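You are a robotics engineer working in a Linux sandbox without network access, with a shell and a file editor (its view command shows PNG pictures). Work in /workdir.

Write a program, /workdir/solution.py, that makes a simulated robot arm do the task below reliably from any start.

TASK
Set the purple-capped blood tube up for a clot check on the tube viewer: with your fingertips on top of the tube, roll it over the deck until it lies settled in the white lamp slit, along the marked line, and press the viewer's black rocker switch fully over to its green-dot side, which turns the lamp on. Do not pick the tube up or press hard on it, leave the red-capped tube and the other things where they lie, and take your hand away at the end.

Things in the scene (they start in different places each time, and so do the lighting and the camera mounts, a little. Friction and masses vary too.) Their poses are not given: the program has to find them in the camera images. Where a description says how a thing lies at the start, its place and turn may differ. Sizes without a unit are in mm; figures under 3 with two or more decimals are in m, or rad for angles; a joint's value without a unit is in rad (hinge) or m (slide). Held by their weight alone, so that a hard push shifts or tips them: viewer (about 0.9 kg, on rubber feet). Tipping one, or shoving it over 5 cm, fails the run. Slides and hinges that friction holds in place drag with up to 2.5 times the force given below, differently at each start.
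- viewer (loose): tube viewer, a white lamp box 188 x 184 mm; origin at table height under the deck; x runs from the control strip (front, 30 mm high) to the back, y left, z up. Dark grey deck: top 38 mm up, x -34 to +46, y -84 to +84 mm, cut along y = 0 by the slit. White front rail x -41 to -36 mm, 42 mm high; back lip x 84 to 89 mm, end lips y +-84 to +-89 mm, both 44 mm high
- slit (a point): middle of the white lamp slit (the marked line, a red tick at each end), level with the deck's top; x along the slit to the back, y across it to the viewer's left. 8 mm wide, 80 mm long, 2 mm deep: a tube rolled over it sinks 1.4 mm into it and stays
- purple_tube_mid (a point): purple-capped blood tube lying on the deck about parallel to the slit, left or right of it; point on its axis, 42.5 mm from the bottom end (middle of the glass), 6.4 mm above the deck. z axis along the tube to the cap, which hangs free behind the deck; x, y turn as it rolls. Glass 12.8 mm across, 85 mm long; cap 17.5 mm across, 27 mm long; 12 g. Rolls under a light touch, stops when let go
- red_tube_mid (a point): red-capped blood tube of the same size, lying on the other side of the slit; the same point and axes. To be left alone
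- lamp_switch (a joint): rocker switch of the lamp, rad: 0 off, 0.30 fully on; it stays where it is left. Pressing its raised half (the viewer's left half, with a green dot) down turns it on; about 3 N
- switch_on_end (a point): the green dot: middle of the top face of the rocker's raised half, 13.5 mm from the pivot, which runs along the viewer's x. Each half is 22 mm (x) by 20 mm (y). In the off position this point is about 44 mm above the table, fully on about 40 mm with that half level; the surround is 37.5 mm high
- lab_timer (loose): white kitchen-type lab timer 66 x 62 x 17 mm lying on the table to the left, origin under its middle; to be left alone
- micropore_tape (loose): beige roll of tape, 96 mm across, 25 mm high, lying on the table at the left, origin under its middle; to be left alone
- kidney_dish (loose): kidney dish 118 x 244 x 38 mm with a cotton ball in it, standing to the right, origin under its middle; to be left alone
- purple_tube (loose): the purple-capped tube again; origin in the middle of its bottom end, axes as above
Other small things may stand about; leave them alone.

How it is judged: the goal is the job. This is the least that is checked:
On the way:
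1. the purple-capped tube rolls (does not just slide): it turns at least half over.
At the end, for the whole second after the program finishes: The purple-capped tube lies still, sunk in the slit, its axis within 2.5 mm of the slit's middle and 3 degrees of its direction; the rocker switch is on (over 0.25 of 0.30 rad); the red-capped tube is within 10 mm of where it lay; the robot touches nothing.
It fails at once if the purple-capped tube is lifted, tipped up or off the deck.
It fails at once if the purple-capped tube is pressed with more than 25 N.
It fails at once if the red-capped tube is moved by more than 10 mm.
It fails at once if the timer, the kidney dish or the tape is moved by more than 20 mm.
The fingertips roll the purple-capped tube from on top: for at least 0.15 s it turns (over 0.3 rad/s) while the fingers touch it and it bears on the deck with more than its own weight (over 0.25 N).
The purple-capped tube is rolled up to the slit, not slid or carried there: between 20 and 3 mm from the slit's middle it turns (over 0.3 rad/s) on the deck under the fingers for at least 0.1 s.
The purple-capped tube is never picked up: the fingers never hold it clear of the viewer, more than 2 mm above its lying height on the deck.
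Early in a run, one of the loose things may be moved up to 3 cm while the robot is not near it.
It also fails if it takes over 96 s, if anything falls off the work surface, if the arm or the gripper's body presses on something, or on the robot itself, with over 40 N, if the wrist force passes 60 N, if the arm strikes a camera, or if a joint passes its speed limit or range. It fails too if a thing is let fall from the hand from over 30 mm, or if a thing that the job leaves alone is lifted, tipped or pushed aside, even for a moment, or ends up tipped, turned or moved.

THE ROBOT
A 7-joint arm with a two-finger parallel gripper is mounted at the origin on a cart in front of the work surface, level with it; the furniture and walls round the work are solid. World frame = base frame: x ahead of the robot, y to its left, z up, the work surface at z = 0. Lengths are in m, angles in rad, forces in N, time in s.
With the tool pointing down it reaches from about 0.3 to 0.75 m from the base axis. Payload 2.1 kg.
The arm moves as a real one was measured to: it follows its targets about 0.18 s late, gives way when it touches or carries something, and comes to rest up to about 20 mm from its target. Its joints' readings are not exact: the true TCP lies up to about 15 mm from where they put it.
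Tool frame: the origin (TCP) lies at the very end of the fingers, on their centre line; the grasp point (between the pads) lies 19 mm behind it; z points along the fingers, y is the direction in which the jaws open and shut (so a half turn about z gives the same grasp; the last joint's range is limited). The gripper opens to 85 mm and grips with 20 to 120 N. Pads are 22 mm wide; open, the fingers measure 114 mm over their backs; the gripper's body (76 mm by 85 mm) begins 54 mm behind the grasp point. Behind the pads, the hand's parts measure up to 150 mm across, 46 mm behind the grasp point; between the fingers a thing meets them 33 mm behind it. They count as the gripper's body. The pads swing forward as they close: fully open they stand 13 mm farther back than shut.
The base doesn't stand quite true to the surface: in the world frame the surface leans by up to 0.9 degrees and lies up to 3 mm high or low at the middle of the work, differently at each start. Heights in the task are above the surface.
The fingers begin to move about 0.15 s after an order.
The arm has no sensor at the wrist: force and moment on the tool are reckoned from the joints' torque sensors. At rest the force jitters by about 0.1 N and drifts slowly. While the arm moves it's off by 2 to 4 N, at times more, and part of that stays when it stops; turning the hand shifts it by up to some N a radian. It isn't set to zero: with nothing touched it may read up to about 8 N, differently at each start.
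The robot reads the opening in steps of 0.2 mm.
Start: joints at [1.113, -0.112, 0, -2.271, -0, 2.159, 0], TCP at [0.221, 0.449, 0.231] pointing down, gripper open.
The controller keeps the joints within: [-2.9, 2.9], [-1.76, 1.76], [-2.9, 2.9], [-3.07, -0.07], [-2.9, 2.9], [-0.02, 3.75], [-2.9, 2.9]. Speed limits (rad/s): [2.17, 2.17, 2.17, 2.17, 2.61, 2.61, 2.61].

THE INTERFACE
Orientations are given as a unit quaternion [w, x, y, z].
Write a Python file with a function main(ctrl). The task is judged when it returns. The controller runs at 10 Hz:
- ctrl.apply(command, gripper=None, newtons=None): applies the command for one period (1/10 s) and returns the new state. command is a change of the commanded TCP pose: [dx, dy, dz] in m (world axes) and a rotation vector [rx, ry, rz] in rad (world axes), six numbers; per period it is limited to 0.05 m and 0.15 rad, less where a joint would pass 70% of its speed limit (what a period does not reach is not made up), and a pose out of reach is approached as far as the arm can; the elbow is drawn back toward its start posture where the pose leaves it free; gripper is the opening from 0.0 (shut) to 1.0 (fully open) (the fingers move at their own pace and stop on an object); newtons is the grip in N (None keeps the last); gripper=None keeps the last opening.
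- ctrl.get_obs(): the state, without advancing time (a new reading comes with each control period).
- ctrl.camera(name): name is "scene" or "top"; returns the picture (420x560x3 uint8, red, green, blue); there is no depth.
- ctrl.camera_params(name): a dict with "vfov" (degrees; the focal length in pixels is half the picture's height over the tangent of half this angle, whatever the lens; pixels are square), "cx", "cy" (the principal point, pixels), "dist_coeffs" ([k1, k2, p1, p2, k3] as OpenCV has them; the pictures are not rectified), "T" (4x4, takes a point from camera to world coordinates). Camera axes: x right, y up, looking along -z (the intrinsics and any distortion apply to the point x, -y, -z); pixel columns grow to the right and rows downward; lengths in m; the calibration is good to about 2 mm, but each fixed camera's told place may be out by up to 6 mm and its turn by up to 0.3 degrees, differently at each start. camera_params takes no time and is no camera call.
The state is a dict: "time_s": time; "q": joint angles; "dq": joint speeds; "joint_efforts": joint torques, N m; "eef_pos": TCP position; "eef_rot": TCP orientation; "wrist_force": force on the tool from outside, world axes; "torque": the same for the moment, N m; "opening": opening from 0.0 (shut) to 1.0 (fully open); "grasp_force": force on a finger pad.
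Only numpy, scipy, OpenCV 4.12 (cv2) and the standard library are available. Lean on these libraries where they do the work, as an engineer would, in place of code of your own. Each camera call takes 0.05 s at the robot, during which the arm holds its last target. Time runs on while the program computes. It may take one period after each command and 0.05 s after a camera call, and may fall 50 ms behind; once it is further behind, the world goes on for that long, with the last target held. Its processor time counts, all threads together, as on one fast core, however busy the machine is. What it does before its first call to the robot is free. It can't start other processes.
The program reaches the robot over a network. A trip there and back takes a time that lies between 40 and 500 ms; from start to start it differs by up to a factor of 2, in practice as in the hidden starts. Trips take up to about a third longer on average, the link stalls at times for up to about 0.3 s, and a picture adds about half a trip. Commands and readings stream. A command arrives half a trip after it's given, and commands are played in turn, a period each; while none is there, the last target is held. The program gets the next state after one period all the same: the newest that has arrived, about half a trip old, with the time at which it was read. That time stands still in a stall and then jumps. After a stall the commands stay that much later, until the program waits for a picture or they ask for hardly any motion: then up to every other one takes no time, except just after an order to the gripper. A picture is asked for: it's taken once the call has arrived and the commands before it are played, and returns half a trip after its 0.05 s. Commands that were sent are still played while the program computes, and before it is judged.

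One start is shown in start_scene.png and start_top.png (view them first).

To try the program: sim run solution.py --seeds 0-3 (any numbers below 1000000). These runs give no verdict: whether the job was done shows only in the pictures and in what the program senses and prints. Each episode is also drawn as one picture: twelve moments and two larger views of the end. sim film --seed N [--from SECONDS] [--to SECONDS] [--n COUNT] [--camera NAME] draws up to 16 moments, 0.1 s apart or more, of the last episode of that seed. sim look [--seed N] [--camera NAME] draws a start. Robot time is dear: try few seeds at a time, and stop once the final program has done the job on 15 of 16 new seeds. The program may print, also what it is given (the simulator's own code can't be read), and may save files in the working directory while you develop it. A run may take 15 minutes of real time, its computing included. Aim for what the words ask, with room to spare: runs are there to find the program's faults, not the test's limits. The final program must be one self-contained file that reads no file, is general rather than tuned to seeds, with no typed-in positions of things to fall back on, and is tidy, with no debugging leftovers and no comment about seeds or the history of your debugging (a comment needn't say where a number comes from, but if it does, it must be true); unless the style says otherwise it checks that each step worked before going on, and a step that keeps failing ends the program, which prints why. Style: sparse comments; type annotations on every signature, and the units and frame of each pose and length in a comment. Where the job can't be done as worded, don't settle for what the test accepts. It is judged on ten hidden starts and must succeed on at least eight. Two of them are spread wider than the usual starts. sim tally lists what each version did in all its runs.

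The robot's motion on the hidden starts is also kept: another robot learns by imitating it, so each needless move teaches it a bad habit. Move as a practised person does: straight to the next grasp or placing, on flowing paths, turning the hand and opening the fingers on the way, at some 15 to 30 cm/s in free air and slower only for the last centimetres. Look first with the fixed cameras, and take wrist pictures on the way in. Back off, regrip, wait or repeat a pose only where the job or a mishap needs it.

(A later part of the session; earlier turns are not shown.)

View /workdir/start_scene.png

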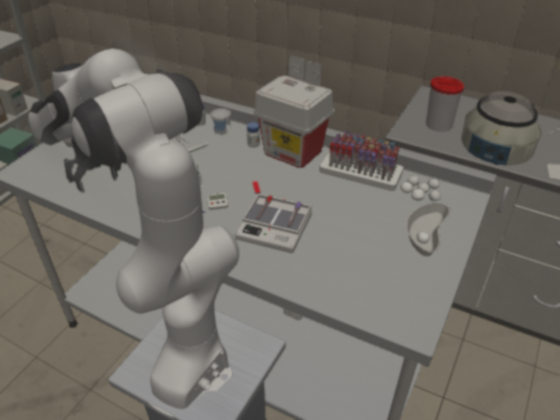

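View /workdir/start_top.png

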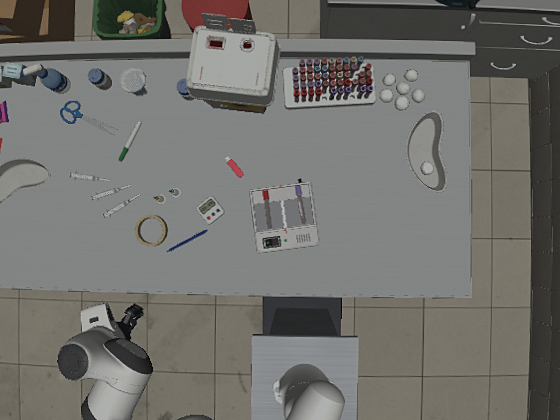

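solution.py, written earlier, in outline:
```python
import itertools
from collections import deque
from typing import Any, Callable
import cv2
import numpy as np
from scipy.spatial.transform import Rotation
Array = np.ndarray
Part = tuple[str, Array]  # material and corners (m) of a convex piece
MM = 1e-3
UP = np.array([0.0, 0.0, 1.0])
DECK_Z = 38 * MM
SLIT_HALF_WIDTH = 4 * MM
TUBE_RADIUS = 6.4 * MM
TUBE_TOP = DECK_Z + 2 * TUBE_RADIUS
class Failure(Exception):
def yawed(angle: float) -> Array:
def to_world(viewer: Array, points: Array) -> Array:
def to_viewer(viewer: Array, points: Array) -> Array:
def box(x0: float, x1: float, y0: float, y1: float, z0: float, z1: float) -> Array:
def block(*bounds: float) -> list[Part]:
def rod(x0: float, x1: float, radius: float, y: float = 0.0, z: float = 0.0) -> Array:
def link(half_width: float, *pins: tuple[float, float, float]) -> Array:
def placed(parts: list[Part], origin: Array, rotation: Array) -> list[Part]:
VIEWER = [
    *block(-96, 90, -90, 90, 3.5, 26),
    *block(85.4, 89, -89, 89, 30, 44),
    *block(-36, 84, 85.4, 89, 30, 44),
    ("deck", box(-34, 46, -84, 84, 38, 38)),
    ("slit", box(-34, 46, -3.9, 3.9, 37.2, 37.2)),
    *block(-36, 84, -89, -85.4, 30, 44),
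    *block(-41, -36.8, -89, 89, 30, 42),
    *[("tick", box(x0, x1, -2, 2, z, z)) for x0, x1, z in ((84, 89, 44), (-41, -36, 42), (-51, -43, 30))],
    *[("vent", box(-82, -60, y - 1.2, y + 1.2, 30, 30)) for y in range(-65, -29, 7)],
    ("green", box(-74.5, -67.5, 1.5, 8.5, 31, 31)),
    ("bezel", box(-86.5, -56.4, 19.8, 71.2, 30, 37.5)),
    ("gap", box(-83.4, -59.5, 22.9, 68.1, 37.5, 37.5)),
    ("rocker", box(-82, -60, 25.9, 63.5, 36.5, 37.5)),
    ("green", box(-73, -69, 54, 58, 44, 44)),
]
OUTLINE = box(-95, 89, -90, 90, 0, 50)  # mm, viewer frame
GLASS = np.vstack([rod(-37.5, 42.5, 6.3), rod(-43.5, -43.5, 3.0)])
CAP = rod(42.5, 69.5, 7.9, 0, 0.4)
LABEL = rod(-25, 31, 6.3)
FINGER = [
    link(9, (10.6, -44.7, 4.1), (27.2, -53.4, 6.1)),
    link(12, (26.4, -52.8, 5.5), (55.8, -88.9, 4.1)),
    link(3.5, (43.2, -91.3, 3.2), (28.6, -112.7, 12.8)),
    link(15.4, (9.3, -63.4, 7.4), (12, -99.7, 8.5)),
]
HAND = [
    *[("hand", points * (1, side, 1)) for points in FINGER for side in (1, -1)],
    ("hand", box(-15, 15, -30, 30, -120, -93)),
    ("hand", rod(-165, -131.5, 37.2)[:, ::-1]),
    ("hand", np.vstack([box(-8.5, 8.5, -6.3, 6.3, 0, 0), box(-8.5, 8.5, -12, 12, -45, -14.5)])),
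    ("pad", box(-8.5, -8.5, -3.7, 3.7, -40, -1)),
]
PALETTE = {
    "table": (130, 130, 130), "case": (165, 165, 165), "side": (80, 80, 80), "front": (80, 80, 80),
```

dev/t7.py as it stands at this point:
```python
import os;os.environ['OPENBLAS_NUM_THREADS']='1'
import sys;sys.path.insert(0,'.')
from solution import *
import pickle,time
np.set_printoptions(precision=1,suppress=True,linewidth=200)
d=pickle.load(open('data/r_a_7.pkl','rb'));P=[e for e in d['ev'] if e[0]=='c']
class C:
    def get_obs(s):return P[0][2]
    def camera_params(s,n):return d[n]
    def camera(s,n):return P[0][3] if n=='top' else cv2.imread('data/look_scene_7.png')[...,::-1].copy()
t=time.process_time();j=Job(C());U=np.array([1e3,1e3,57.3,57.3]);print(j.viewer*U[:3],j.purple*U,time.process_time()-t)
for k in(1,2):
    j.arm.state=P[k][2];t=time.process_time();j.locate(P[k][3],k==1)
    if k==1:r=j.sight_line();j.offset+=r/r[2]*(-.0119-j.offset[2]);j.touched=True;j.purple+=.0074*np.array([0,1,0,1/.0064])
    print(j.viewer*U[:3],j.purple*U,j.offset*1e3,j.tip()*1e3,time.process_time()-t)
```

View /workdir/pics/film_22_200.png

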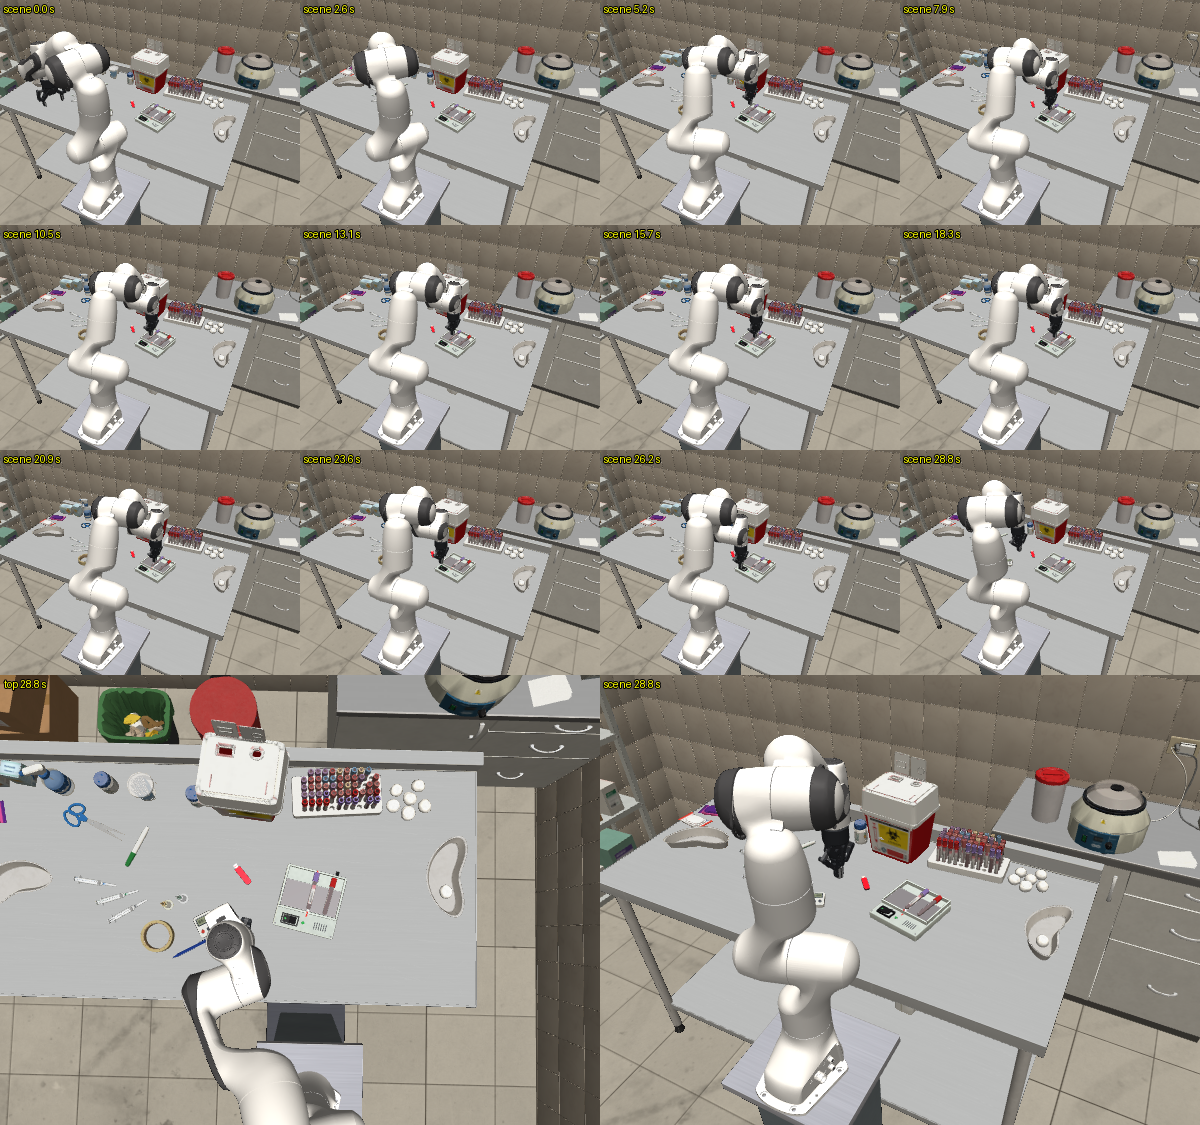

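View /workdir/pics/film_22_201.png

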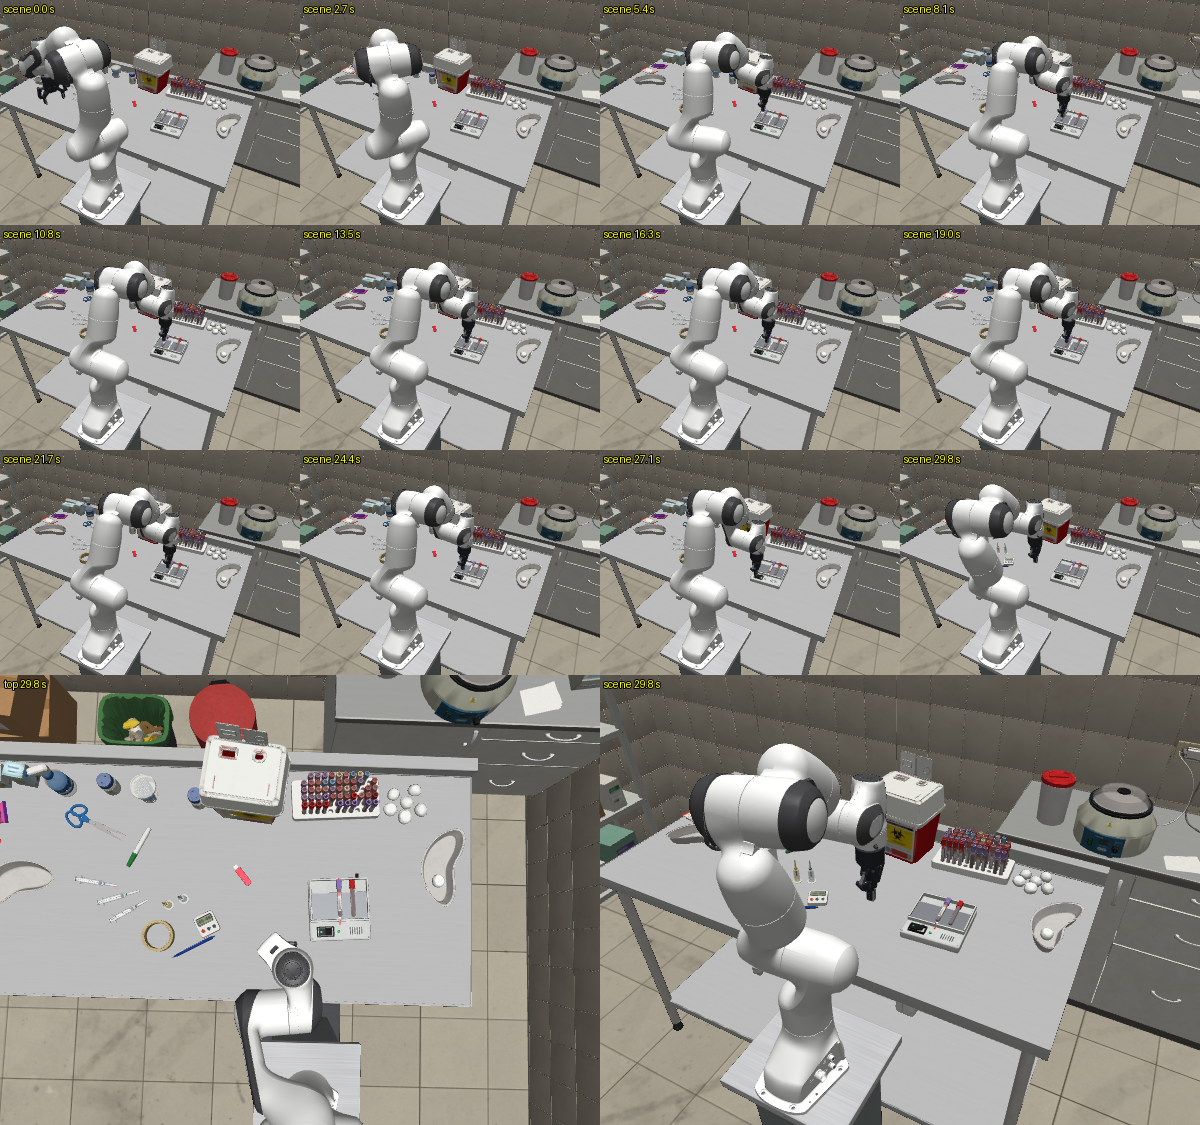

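```bash
cd /workdir && cat > dev/end.py <<'E'
import os;os.environ['OPENBLAS_NUM_THREADS']='1'
import sys,pickle,glob;sys.path.insert(0,'.')
from solution import *
np.set_printoptions(formatter={'float':lambda x:'%.1f'%x},linewidth=200);U=np.array([1e3,1e3,57.3])
top=Camera(pickle.load(open('data/r_h_11.pkl','rb'))['top'],.78);row=[]
for s in sys.argv[1:]:
    f=max(glob.glob(f'pics/film_*_{s}.png'),key=os.path.getmtime);big=cv2.imread(f)[675:1125,:600,::-1].copy();im=cv2.resize(big,(560,420),interpolation=cv2.INTER_AREA)
    v=search_viewer(top,im,np.array([.55,0,0]),150,.9);p,r=search_caps(top,im,v);P=Patch(top,im,to_world(v,OUTLINE));m=lambda x:viewer_parts(x[:3],purple=x[3:6],red=x[6:]);x=np.r_[v,p,r]
    for k in range(4):P.learn_colours(m(x));x=P.fit(m,x,np.tile(POSE_STEPS,3))
    print(s,'viewer',x[:3]*U,'purple',x[3:6]*U,'red',x[6:]*U)
    X,Y=np.meshgrid(np.arange(.1,-.105,-.0007),np.arange(.1,-.1,-.0007),indexing='ij')
    px=(top.project(to_world(x,np.stack([X,Y,X*0+.04],-1)))+.5)*600/560-.5
    o=(cv2.remap(big,px.astype('f4'),None,cv2.INTER_CUBIC)*1.1).clip(0,255).astype('u1');cv2.putText(o,s,(3,12),0,.45,(255,255,0));row.append(o)
while len(row)%4:row.append(row[0]*0)
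cv2.imwrite('z.png',np.vstack([np.hstack(row[i:i+4]) for i in range(0,len(row),4)])[...,::-1])
E
sim run solution.py --seeds 202-205 | grep -v drawn; python3 dev/end.py 200 201 202 203 204 205
```

View /workdir/z.png

```text
seed 202: ran (27.67 s, 0.31 s of it while the program computed)
  peaks (forces smoothed over 0.04 s; joint_speed as a share of its limit): {'wrist_N': 13.88, 'joint_speed': 0.39}
  printed:
    The tube lies in the slit and the lamp is on.
seed 203: ran (27.66 s, 0.53 s of it while the program computed)
  peaks (forces smoothed over 0.04 s; joint_speed as a share of its limit): {'wrist_N': 12.94, 'joint_speed': 0.33}
  printed:
    The tube lies in the slit and the lamp is on.
seed 204: ran (25.14 s, 0.48 s of it while the program computed)
  peaks (forces smoothed over 0.04 s; joint_speed as a share of its limit): {'wrist_N': 10.26, 'joint_speed': 0.31}
  printed:
    The tube lies in the slit and the lamp is on.
seed 205: ran (26.58 s, 0.61 s of it while the program computed)
  peaks (forces smoothed over 0.04 s; joint_speed as a share of its limit): {'wrist_N': 13.99, 'joint_speed': 0.32}
  printed:
    The tube lies in the slit and the lamp is on.
4 run
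200 viewer [559.5 34.5 -15.7] purple [9.2 6.5 2.0] red [8.3 -39.5 -0.2]
201 viewer [544.3 -42.3 1.9] purple [9.8 7.3 1.5] red [-1.3 -28.4 1.2]
Traceback (most recent call last):
  File "/workdir/dev/end.py", line 8, in <module>
    v=search_viewer(top,im,np.array([.55,0,0]),150,.9);p,r=search_caps(top,im,v);P=Patch(top,im,to_world(v,OUTLINE));m=lambda x:viewer_parts(x[:3],purple=x[3:6],red=x[6:]);x=np.r_[v,p,r]
                                                           ~~~~~~~~~~~^^^^^^^^^^
  File "/workdir/solution.py", line 293, in search_caps
    raise Failure(f"there is no {cap} cap on the viewer")
solution.Failure: there is no purple cap on the viewer
```

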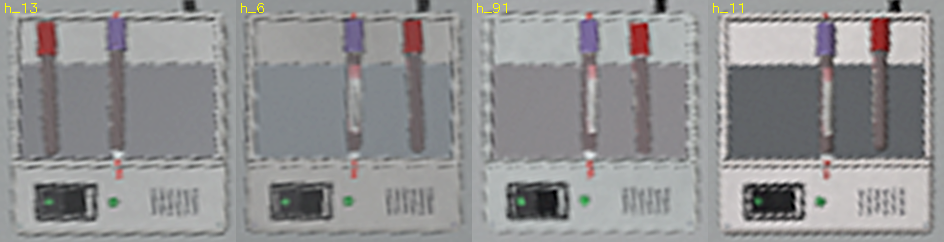

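```bash
cd /workdir && python3 -c "
import pickle,cv2,numpy as np
print(pickle.load(open('data/r_h_11.pkl','rb'))['top'])
r=[]
for s in range(200,206):
    import glob
    im=cv2.imread(glob.glob(f'pics/film_*_{s}.png')[0]);print(im.shape);r.append(cv2.resize(im[675+130:675+290,210:430],None,fx=2.5,fy=2.5,interpolation=cv2.INTER_CUBIC))
cv2.imwrite('z.png',np.vstack([np.hstack(r[:3]),np.hstack(r[3:])]))
"
```

View /workdir/z.png

```text
{'vfov': 45.62299276024806, 'cx': 284.8451352136625, 'cy': 204.3828911842238, 'dist_coeffs': array([-0.11115362,  0.        ,  0.        ,  0.        ,  0.        ]), 'T': array([[ 0.01004689,  0.99703512, -0.07628907,  0.4613486 ],
       [-0.99993743,  0.01039281,  0.00413873,  0.06050168],
       [ 0.00491931,  0.07624272,  0.99707715,  1.45383995],
       [ 0.        ,  0.        ,  0.        ,  1.        ]])}
(1125, 1200, 3)
(1125, 1200, 3)
(1125, 1200, 3)
(1125, 1200, 3)
(1125, 1200, 3)
(1125, 1200, 3)
```

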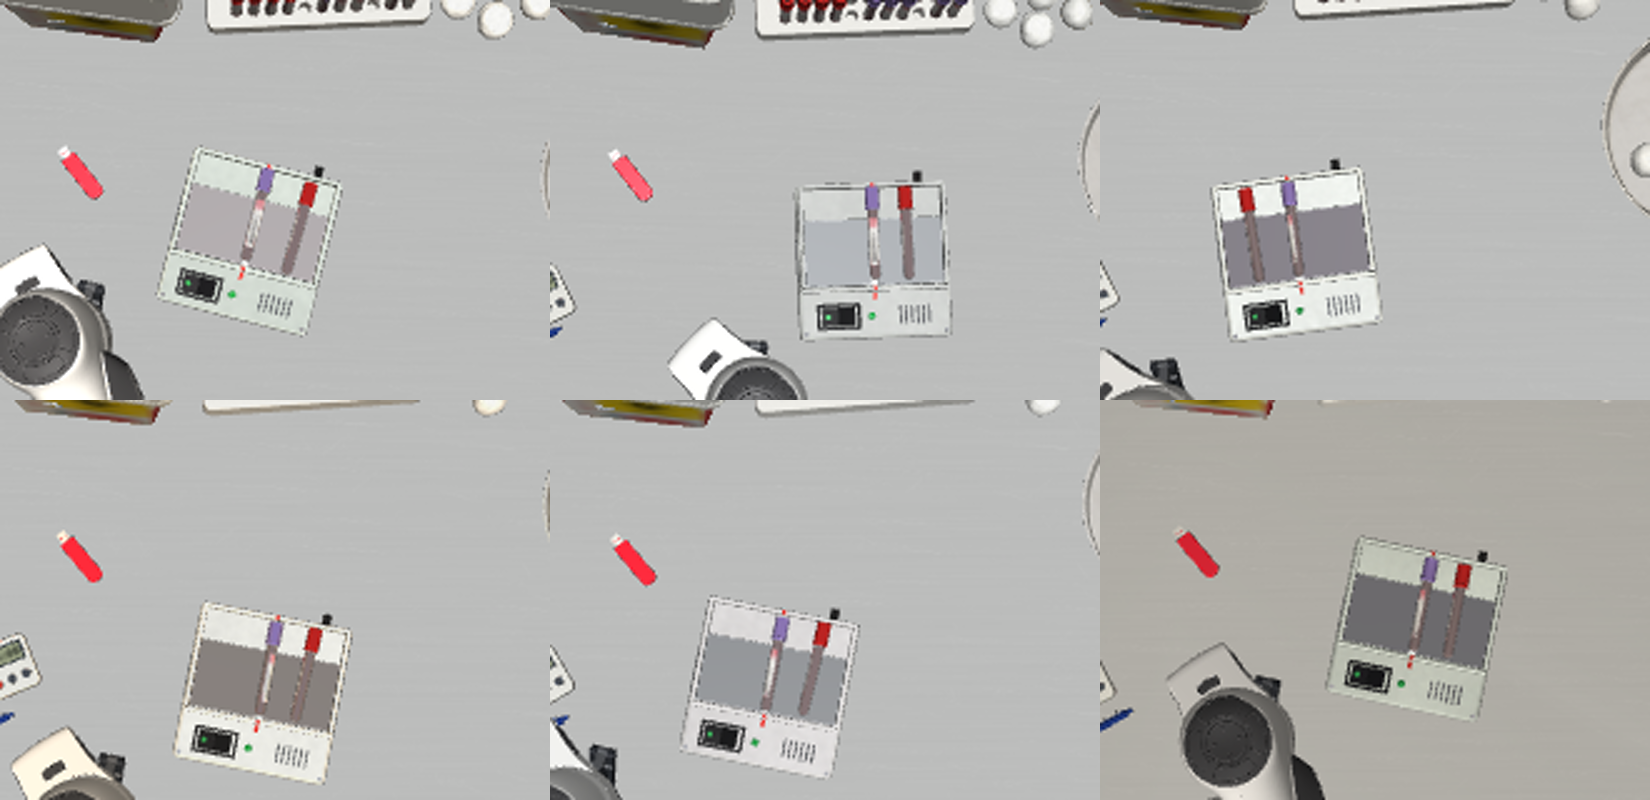

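```bash
cd /workdir && sed -i "s/^top=Camera(pickle.load(open('data\/r_h_11.pkl','rb'))\['top'\],.78)/top=Camera({**pickle.load(open('data\/r_h_11.pkl','rb'))['top'],'vfov':52,'cx':279.5,'cy':209.5,'dist_coeffs':np.zeros(5)},.7)/" dev/end.py; sim run solution.py --seeds 206-210 | grep -v drawn; python3 dev/end.py $(seq 200 210)
```

View /workdir/z.png

```text
seed 206: ran (27.06 s, 0.54 s of it while the program computed)
  peaks (forces smoothed over 0.04 s; joint_speed as a share of its limit): {'wrist_N': 12.96, 'joint_speed': 0.38}
  printed:
    The tube lies in the slit and the lamp is on.
seed 207: ran (25.67 s, 0.39 s of it while the program computed)
  peaks (forces smoothed over 0.04 s; joint_speed as a share of its limit): {'wrist_N': 12.38, 'joint_speed': 0.39}
  printed:
    The tube lies in the slit and the lamp is on.
seed 208: ran (28.89 s, 0.54 s of it while the program computed)
  peaks (forces smoothed over 0.04 s; joint_speed as a share of its limit): {'wrist_N': 11.82, 'joint_speed': 0.41}
  printed:
    The tube lies in the slit and the lamp is on.
seed 209: ran (28.15 s, 0.52 s of it while the program computed)
  peaks (forces smoothed over 0.04 s; joint_speed as a share of its limit): {'wrist_N': 11.6, 'joint_speed': 0.31}
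  printed:
    The tube lies in the slit and the lamp is on.
seed 210: ran (26.94 s, 0.24 s of it while the program computed)
  peaks (forces smoothed over 0.04 s; joint_speed as a share of its limit): {'wrist_N': 11.51, 'joint_speed': 0.39}
  printed:
    The tube lies in the slit and the lamp is on.
5 run
200 viewer [568.0 23.5 -14.1] purple [16.9 -0.2 0.4] red [14.8 -53.7 -1.4]
201 viewer [546.0 -67.8 2.4] purple [16.9 0.4 0.8] red [16.4 -40.4 0.5]
202 viewer [551.3 90.6 8.4] purple [13.9 -0.6 -0.5] red [15.7 49.6 1.3]
203 viewer [504.1 7.5 -10.3] purple [15.1 0.2 -0.9] red [17.3 -46.2 -2.9]
204 viewer [510.1 60.7 -10.4] purple [13.7 -0.6 0.4] red [18.0 -48.3 -3.1]
205 viewer [583.3 -58.7 -11.3] purple [15.9 -0.1 -0.5] red [17.1 -42.5 0.4]
206 viewer [595.3 -106.6 -5.9] purple [12.6 0.3 -0.5] red [15.4 45.1 2.4]
207 viewer [559.9 -41.2 4.6] purple [16.3 0.7 -0.3] red [16.6 50.3 -0.2]
208 viewer [583.9 -85.0 1.6] purple [10.8 -0.2 -0.3] red [15.7 55.8 3.2]
209 viewer [587.2 51.3 -18.1] purple [18.1 -1.4 -0.6] red [16.5 55.1 2.9]
210 viewer [591.4 158.3 7.1] purple [17.1 -2.6 -1.0] red [12.6 50.5 2.3]
```

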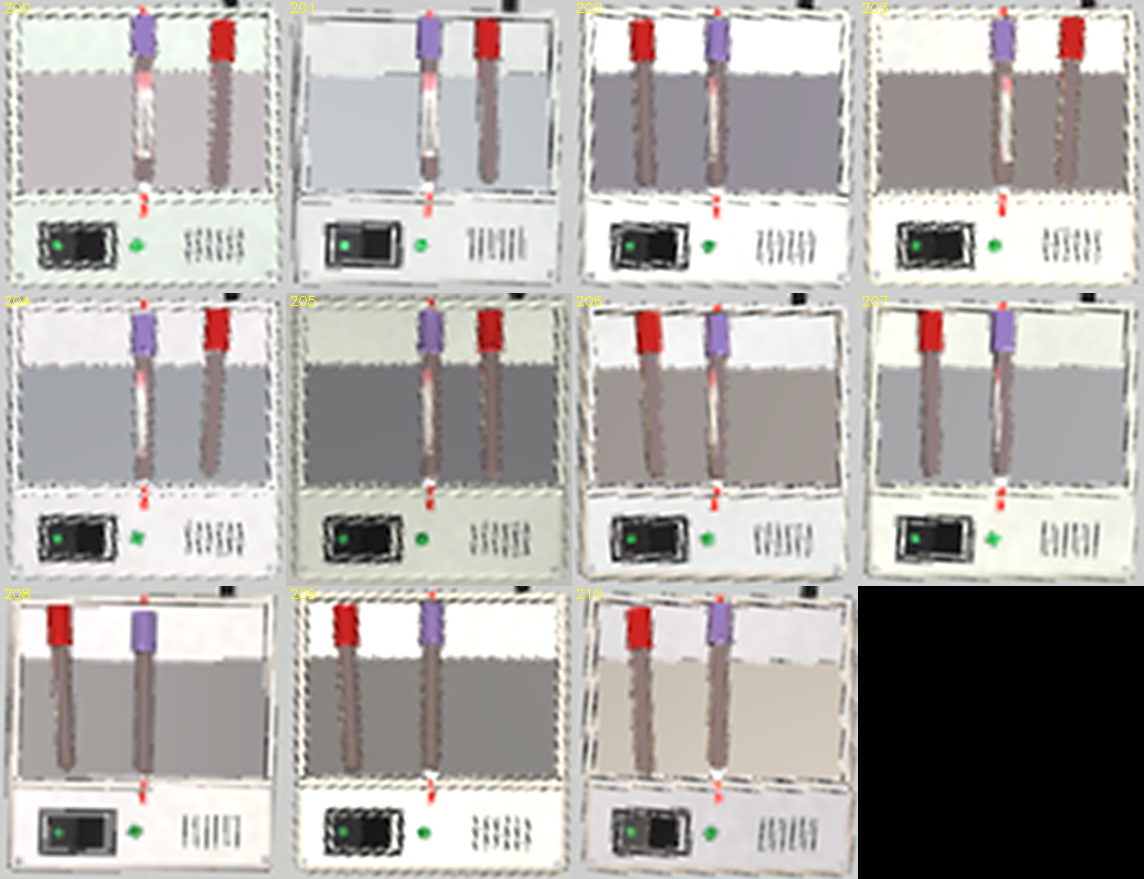

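```bash
cd /workdir && sim run solution.py --seeds 211-215 | grep -v drawn; python3 dev/end.py $(seq 211 215); cp z.png z2.png; sim look --seed 208 --camera top;  sim look --seed 210 --camera top; sim tally | tail -3
```

View /workdir/z2.png

```text
seed 211: ran (31.46 s, 0.42 s of it while the program computed)
  peaks (forces smoothed over 0.04 s; joint_speed as a share of its limit): {'wrist_N': 11.53, 'joint_speed': 0.38}
  printed:
    The tube lies in the slit and the lamp is on.
seed 212: ran (25.29 s, 0.48 s of it while the program computed)
  peaks (forces smoothed over 0.04 s; joint_speed as a share of its limit): {'wrist_N': 9.58, 'joint_speed': 0.43}
  printed:
    The tube lies in the slit and the lamp is on.
seed 213: ran (28.24 s, 0.42 s of it while the program computed)
  peaks (forces smoothed over 0.04 s; joint_speed as a share of its limit): {'wrist_N': 9.92, 'joint_speed': 0.33}
  printed:
    The tube lies in the slit and the lamp is on.
seed 214: ran (30.6 s, 0.64 s of it while the program computed)
  peaks (forces smoothed over 0.04 s; joint_speed as a share of its limit): {'wrist_N': 10.9, 'joint_speed': 0.42}
  printed:
    The tube lies in the slit and the lamp is on.
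seed 215: ran (26.38 s, 0.51 s of it while the program computed)
  peaks (forces smoothed over 0.04 s; joint_speed as a share of its limit): {'wrist_N': 14.47, 'joint_speed': 0.41}
  printed:
    The tube lies in the slit and the lamp is on.
5 run
211 viewer [507.5 -41.2 6.5] purple [17.0 0.6 -0.3] red [12.2 -47.6 -3.7]
212 viewer [684.3 -109.6 11.5] purple [17.8 1.4 -0.3] red [12.3 47.2 2.5]
213 viewer [559.5 100.4 -3.6] purple [13.3 -0.1 -0.2] red [14.9 -56.1 2.1]
214 viewer [536.3 26.4 17.7] purple [18.4 0.3 0.5] red [16.9 54.0 -1.6]
215 viewer [529.9 -21.6 13.7] purple [17.7 0.2 0.3] red [19.2 -54.0 -2.3]
picture: /workdir/pics/look_196.png
picture: /workdir/pics/look_197.png
version 19, dev/try.py: 1 runs, on seeds 91; peak wrist force 13 N, highest fall 0 mm, largest shift of a thing to be left alone 0 mm
version 20, dev/try.py: 1 runs, on seeds 11; peak wrist force 11 N, highest fall 0 mm, largest shift of a thing to be left alone 0 mm
version 21, solution.py as it stands: 16 runs, on seeds 200-215; peak wrist force 15 N, highest fall 0 mm, largest shift of a thing to be left alone 0 mm
```

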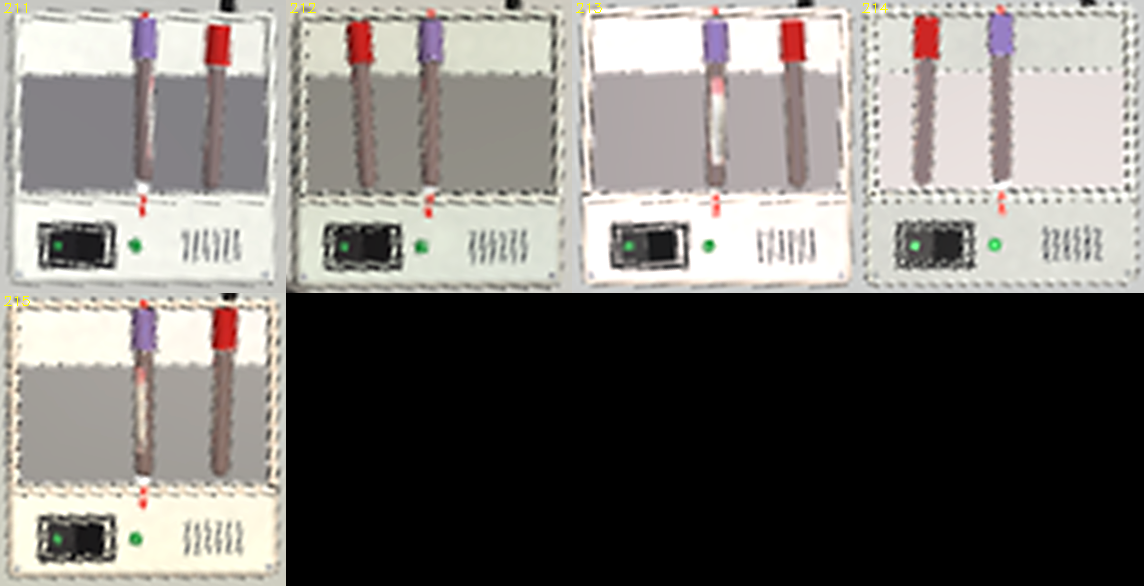

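```bash
cd /workdir && for s in 208 210; do sim film --seed $s --camera top --from 0 --to 0.1 --n 1;  done; sim film --seed 208 --camera top --from 28.7 --to 28.9 --n 1; sim film --seed 210 --camera top --from 26.8 --to 27 --n 1; ls -t pics | head -5; python3 -c "
import cv2,glob,os
for f in sorted(glob.glob('pics/*'),key=os.path.getmtime)[-6:]:print(f,cv2.imread(f).shape)"
```

```text
picture: /workdir/pics/part_0_208.png
picture: /workdir/pics/part_1_210.png
picture: /workdir/pics/part_2_208.png
picture: /workdir/pics/part_3_210.png
part_3_210.png
part_2_208.png
part_1_210.png
part_0_208.png
look_197.png
pics/look_196.png (420, 560, 3)
pics/look_197.png (420, 560, 3)
pics/part_0_208.png (450, 1200, 3)
pics/part_1_210.png (450, 1200, 3)
pics/part_2_208.png (450, 1200, 3)
pics/part_3_210.png (450, 1200, 3)
```

```bash
cd /workdir && python3 -c "
import cv2,numpy as np
o=[]
for a,b,(x,y) in (('0_208','2_208',(345,215)),('1_210','3_210',(262,210))):
    o.append(np.hstack([cv2.resize(cv2.imread(f'pics/part_{k}.png')[y-55:y+55,x-55:x+55],None,fx=6,fy=6,interpolation=cv2.INTER_CUBIC) for k in (a,b)]))
cv2.imwrite('z.png',np.vstack(o))"
```

View /workdir/z.png

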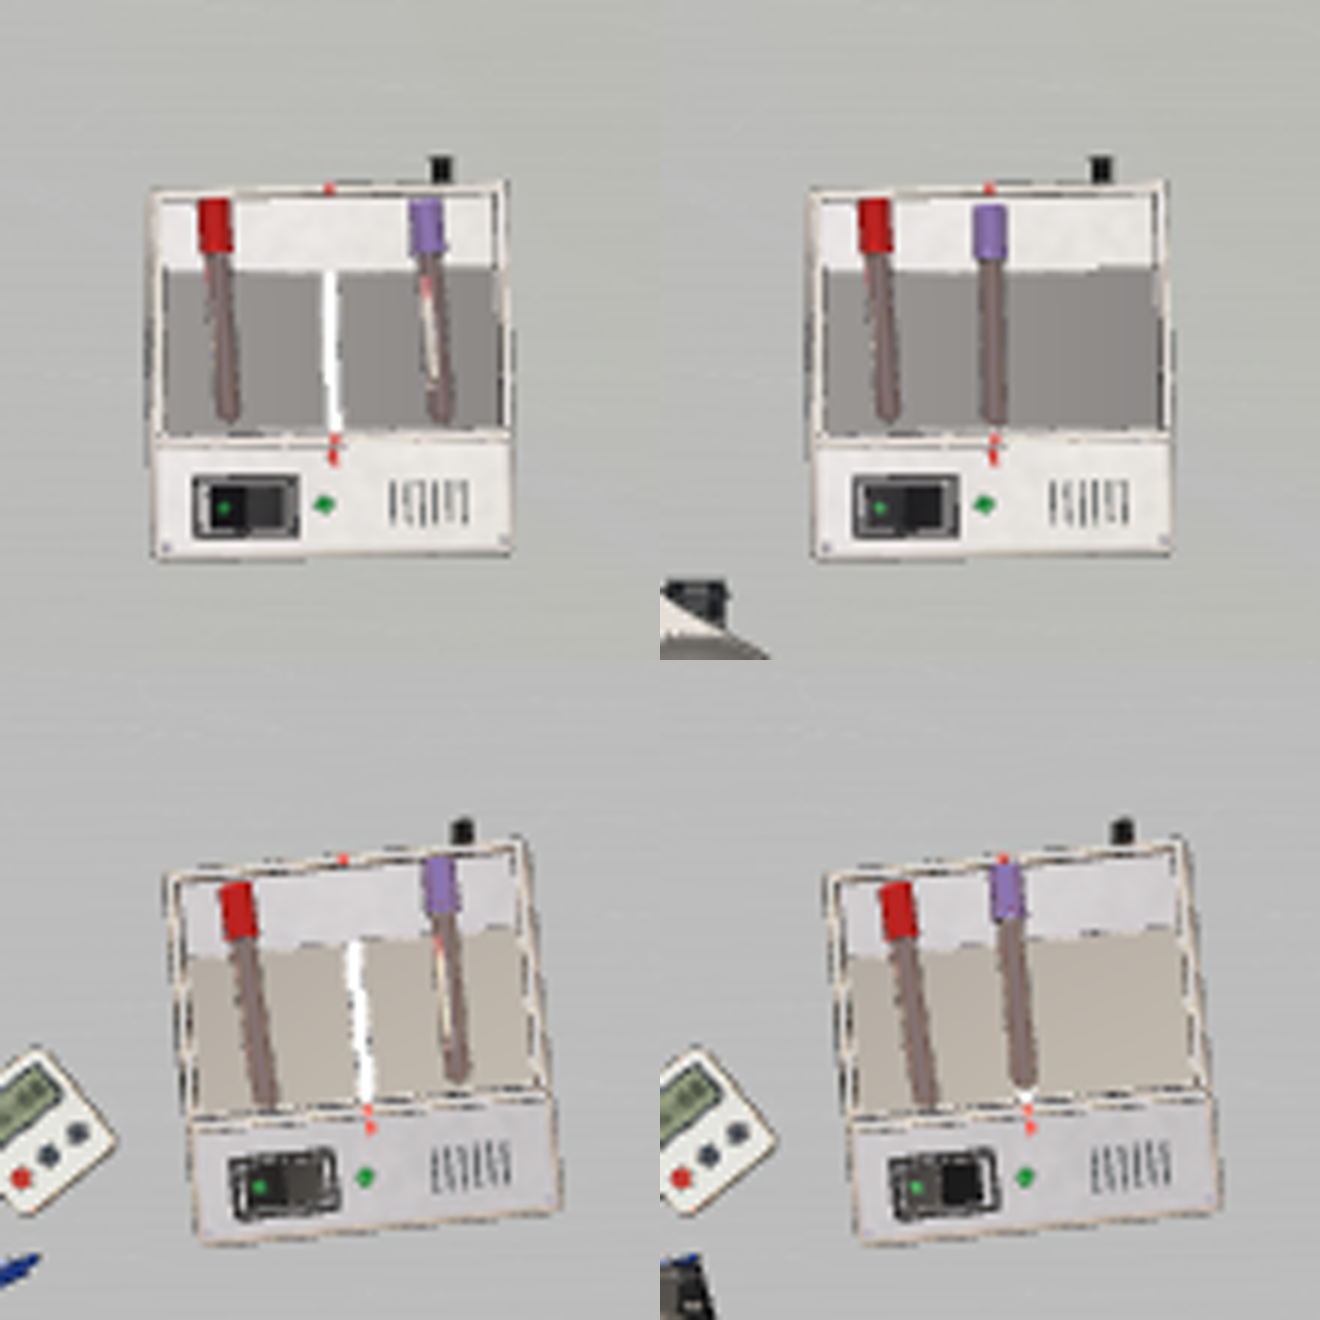

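```bash
cd /workdir && for s in $(seq 200 215); do sim film --seed $s --camera top --from 0 --to 0.1 --n 1; done | sed 's/picture: //' > dev/l.txt; python3 -c "
import cv2,numpy as np,glob
o=[]
for f,s in zip(open('dev/l.txt').read().split(),range(200,216)):
    a=cv2.imread(f)[:450,:600];b=cv2.imread(glob.glob(f'pics/film_*_{s}.png')[0])[675:,:600]
    a,b=[cv2.cvtColor(k,6)[110:310,110:510] for k in (a,b)];m=np.dstack([a,a,b]);cv2.putText(m,str(s),(3,12),0,.45,(0,255,255));o.append(m)
cv2.imwrite('z.png',np.vstack([np.hstack(o[i:i+4]) for i in range(0,16,4)]))"; grep -n -i 'seed\|debug\|open(' solution.py; python3 -m pyflakes solution.py 2>&1 | head
```

View /workdir/z.png

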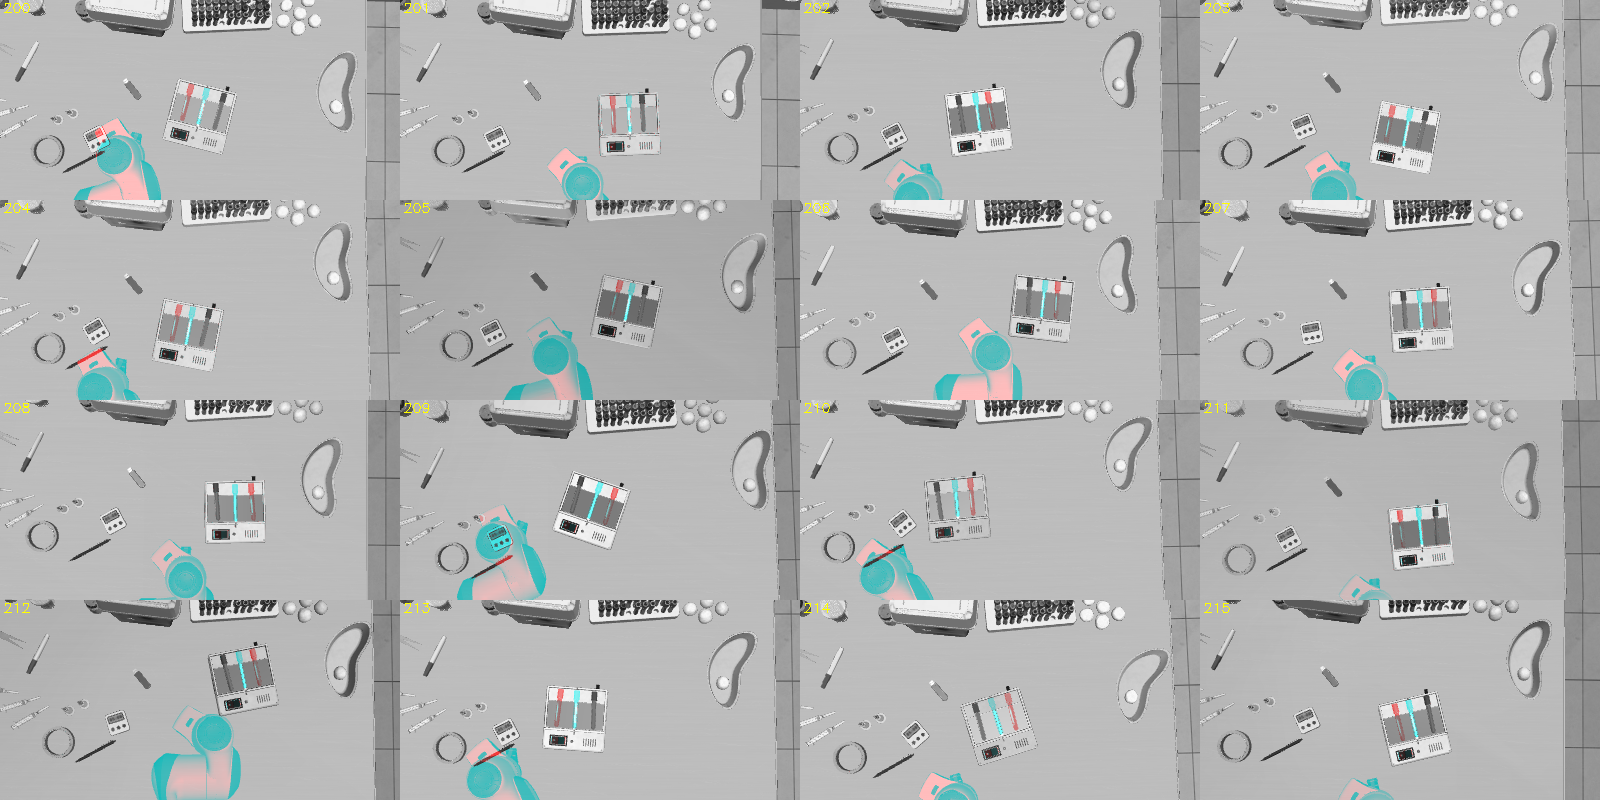

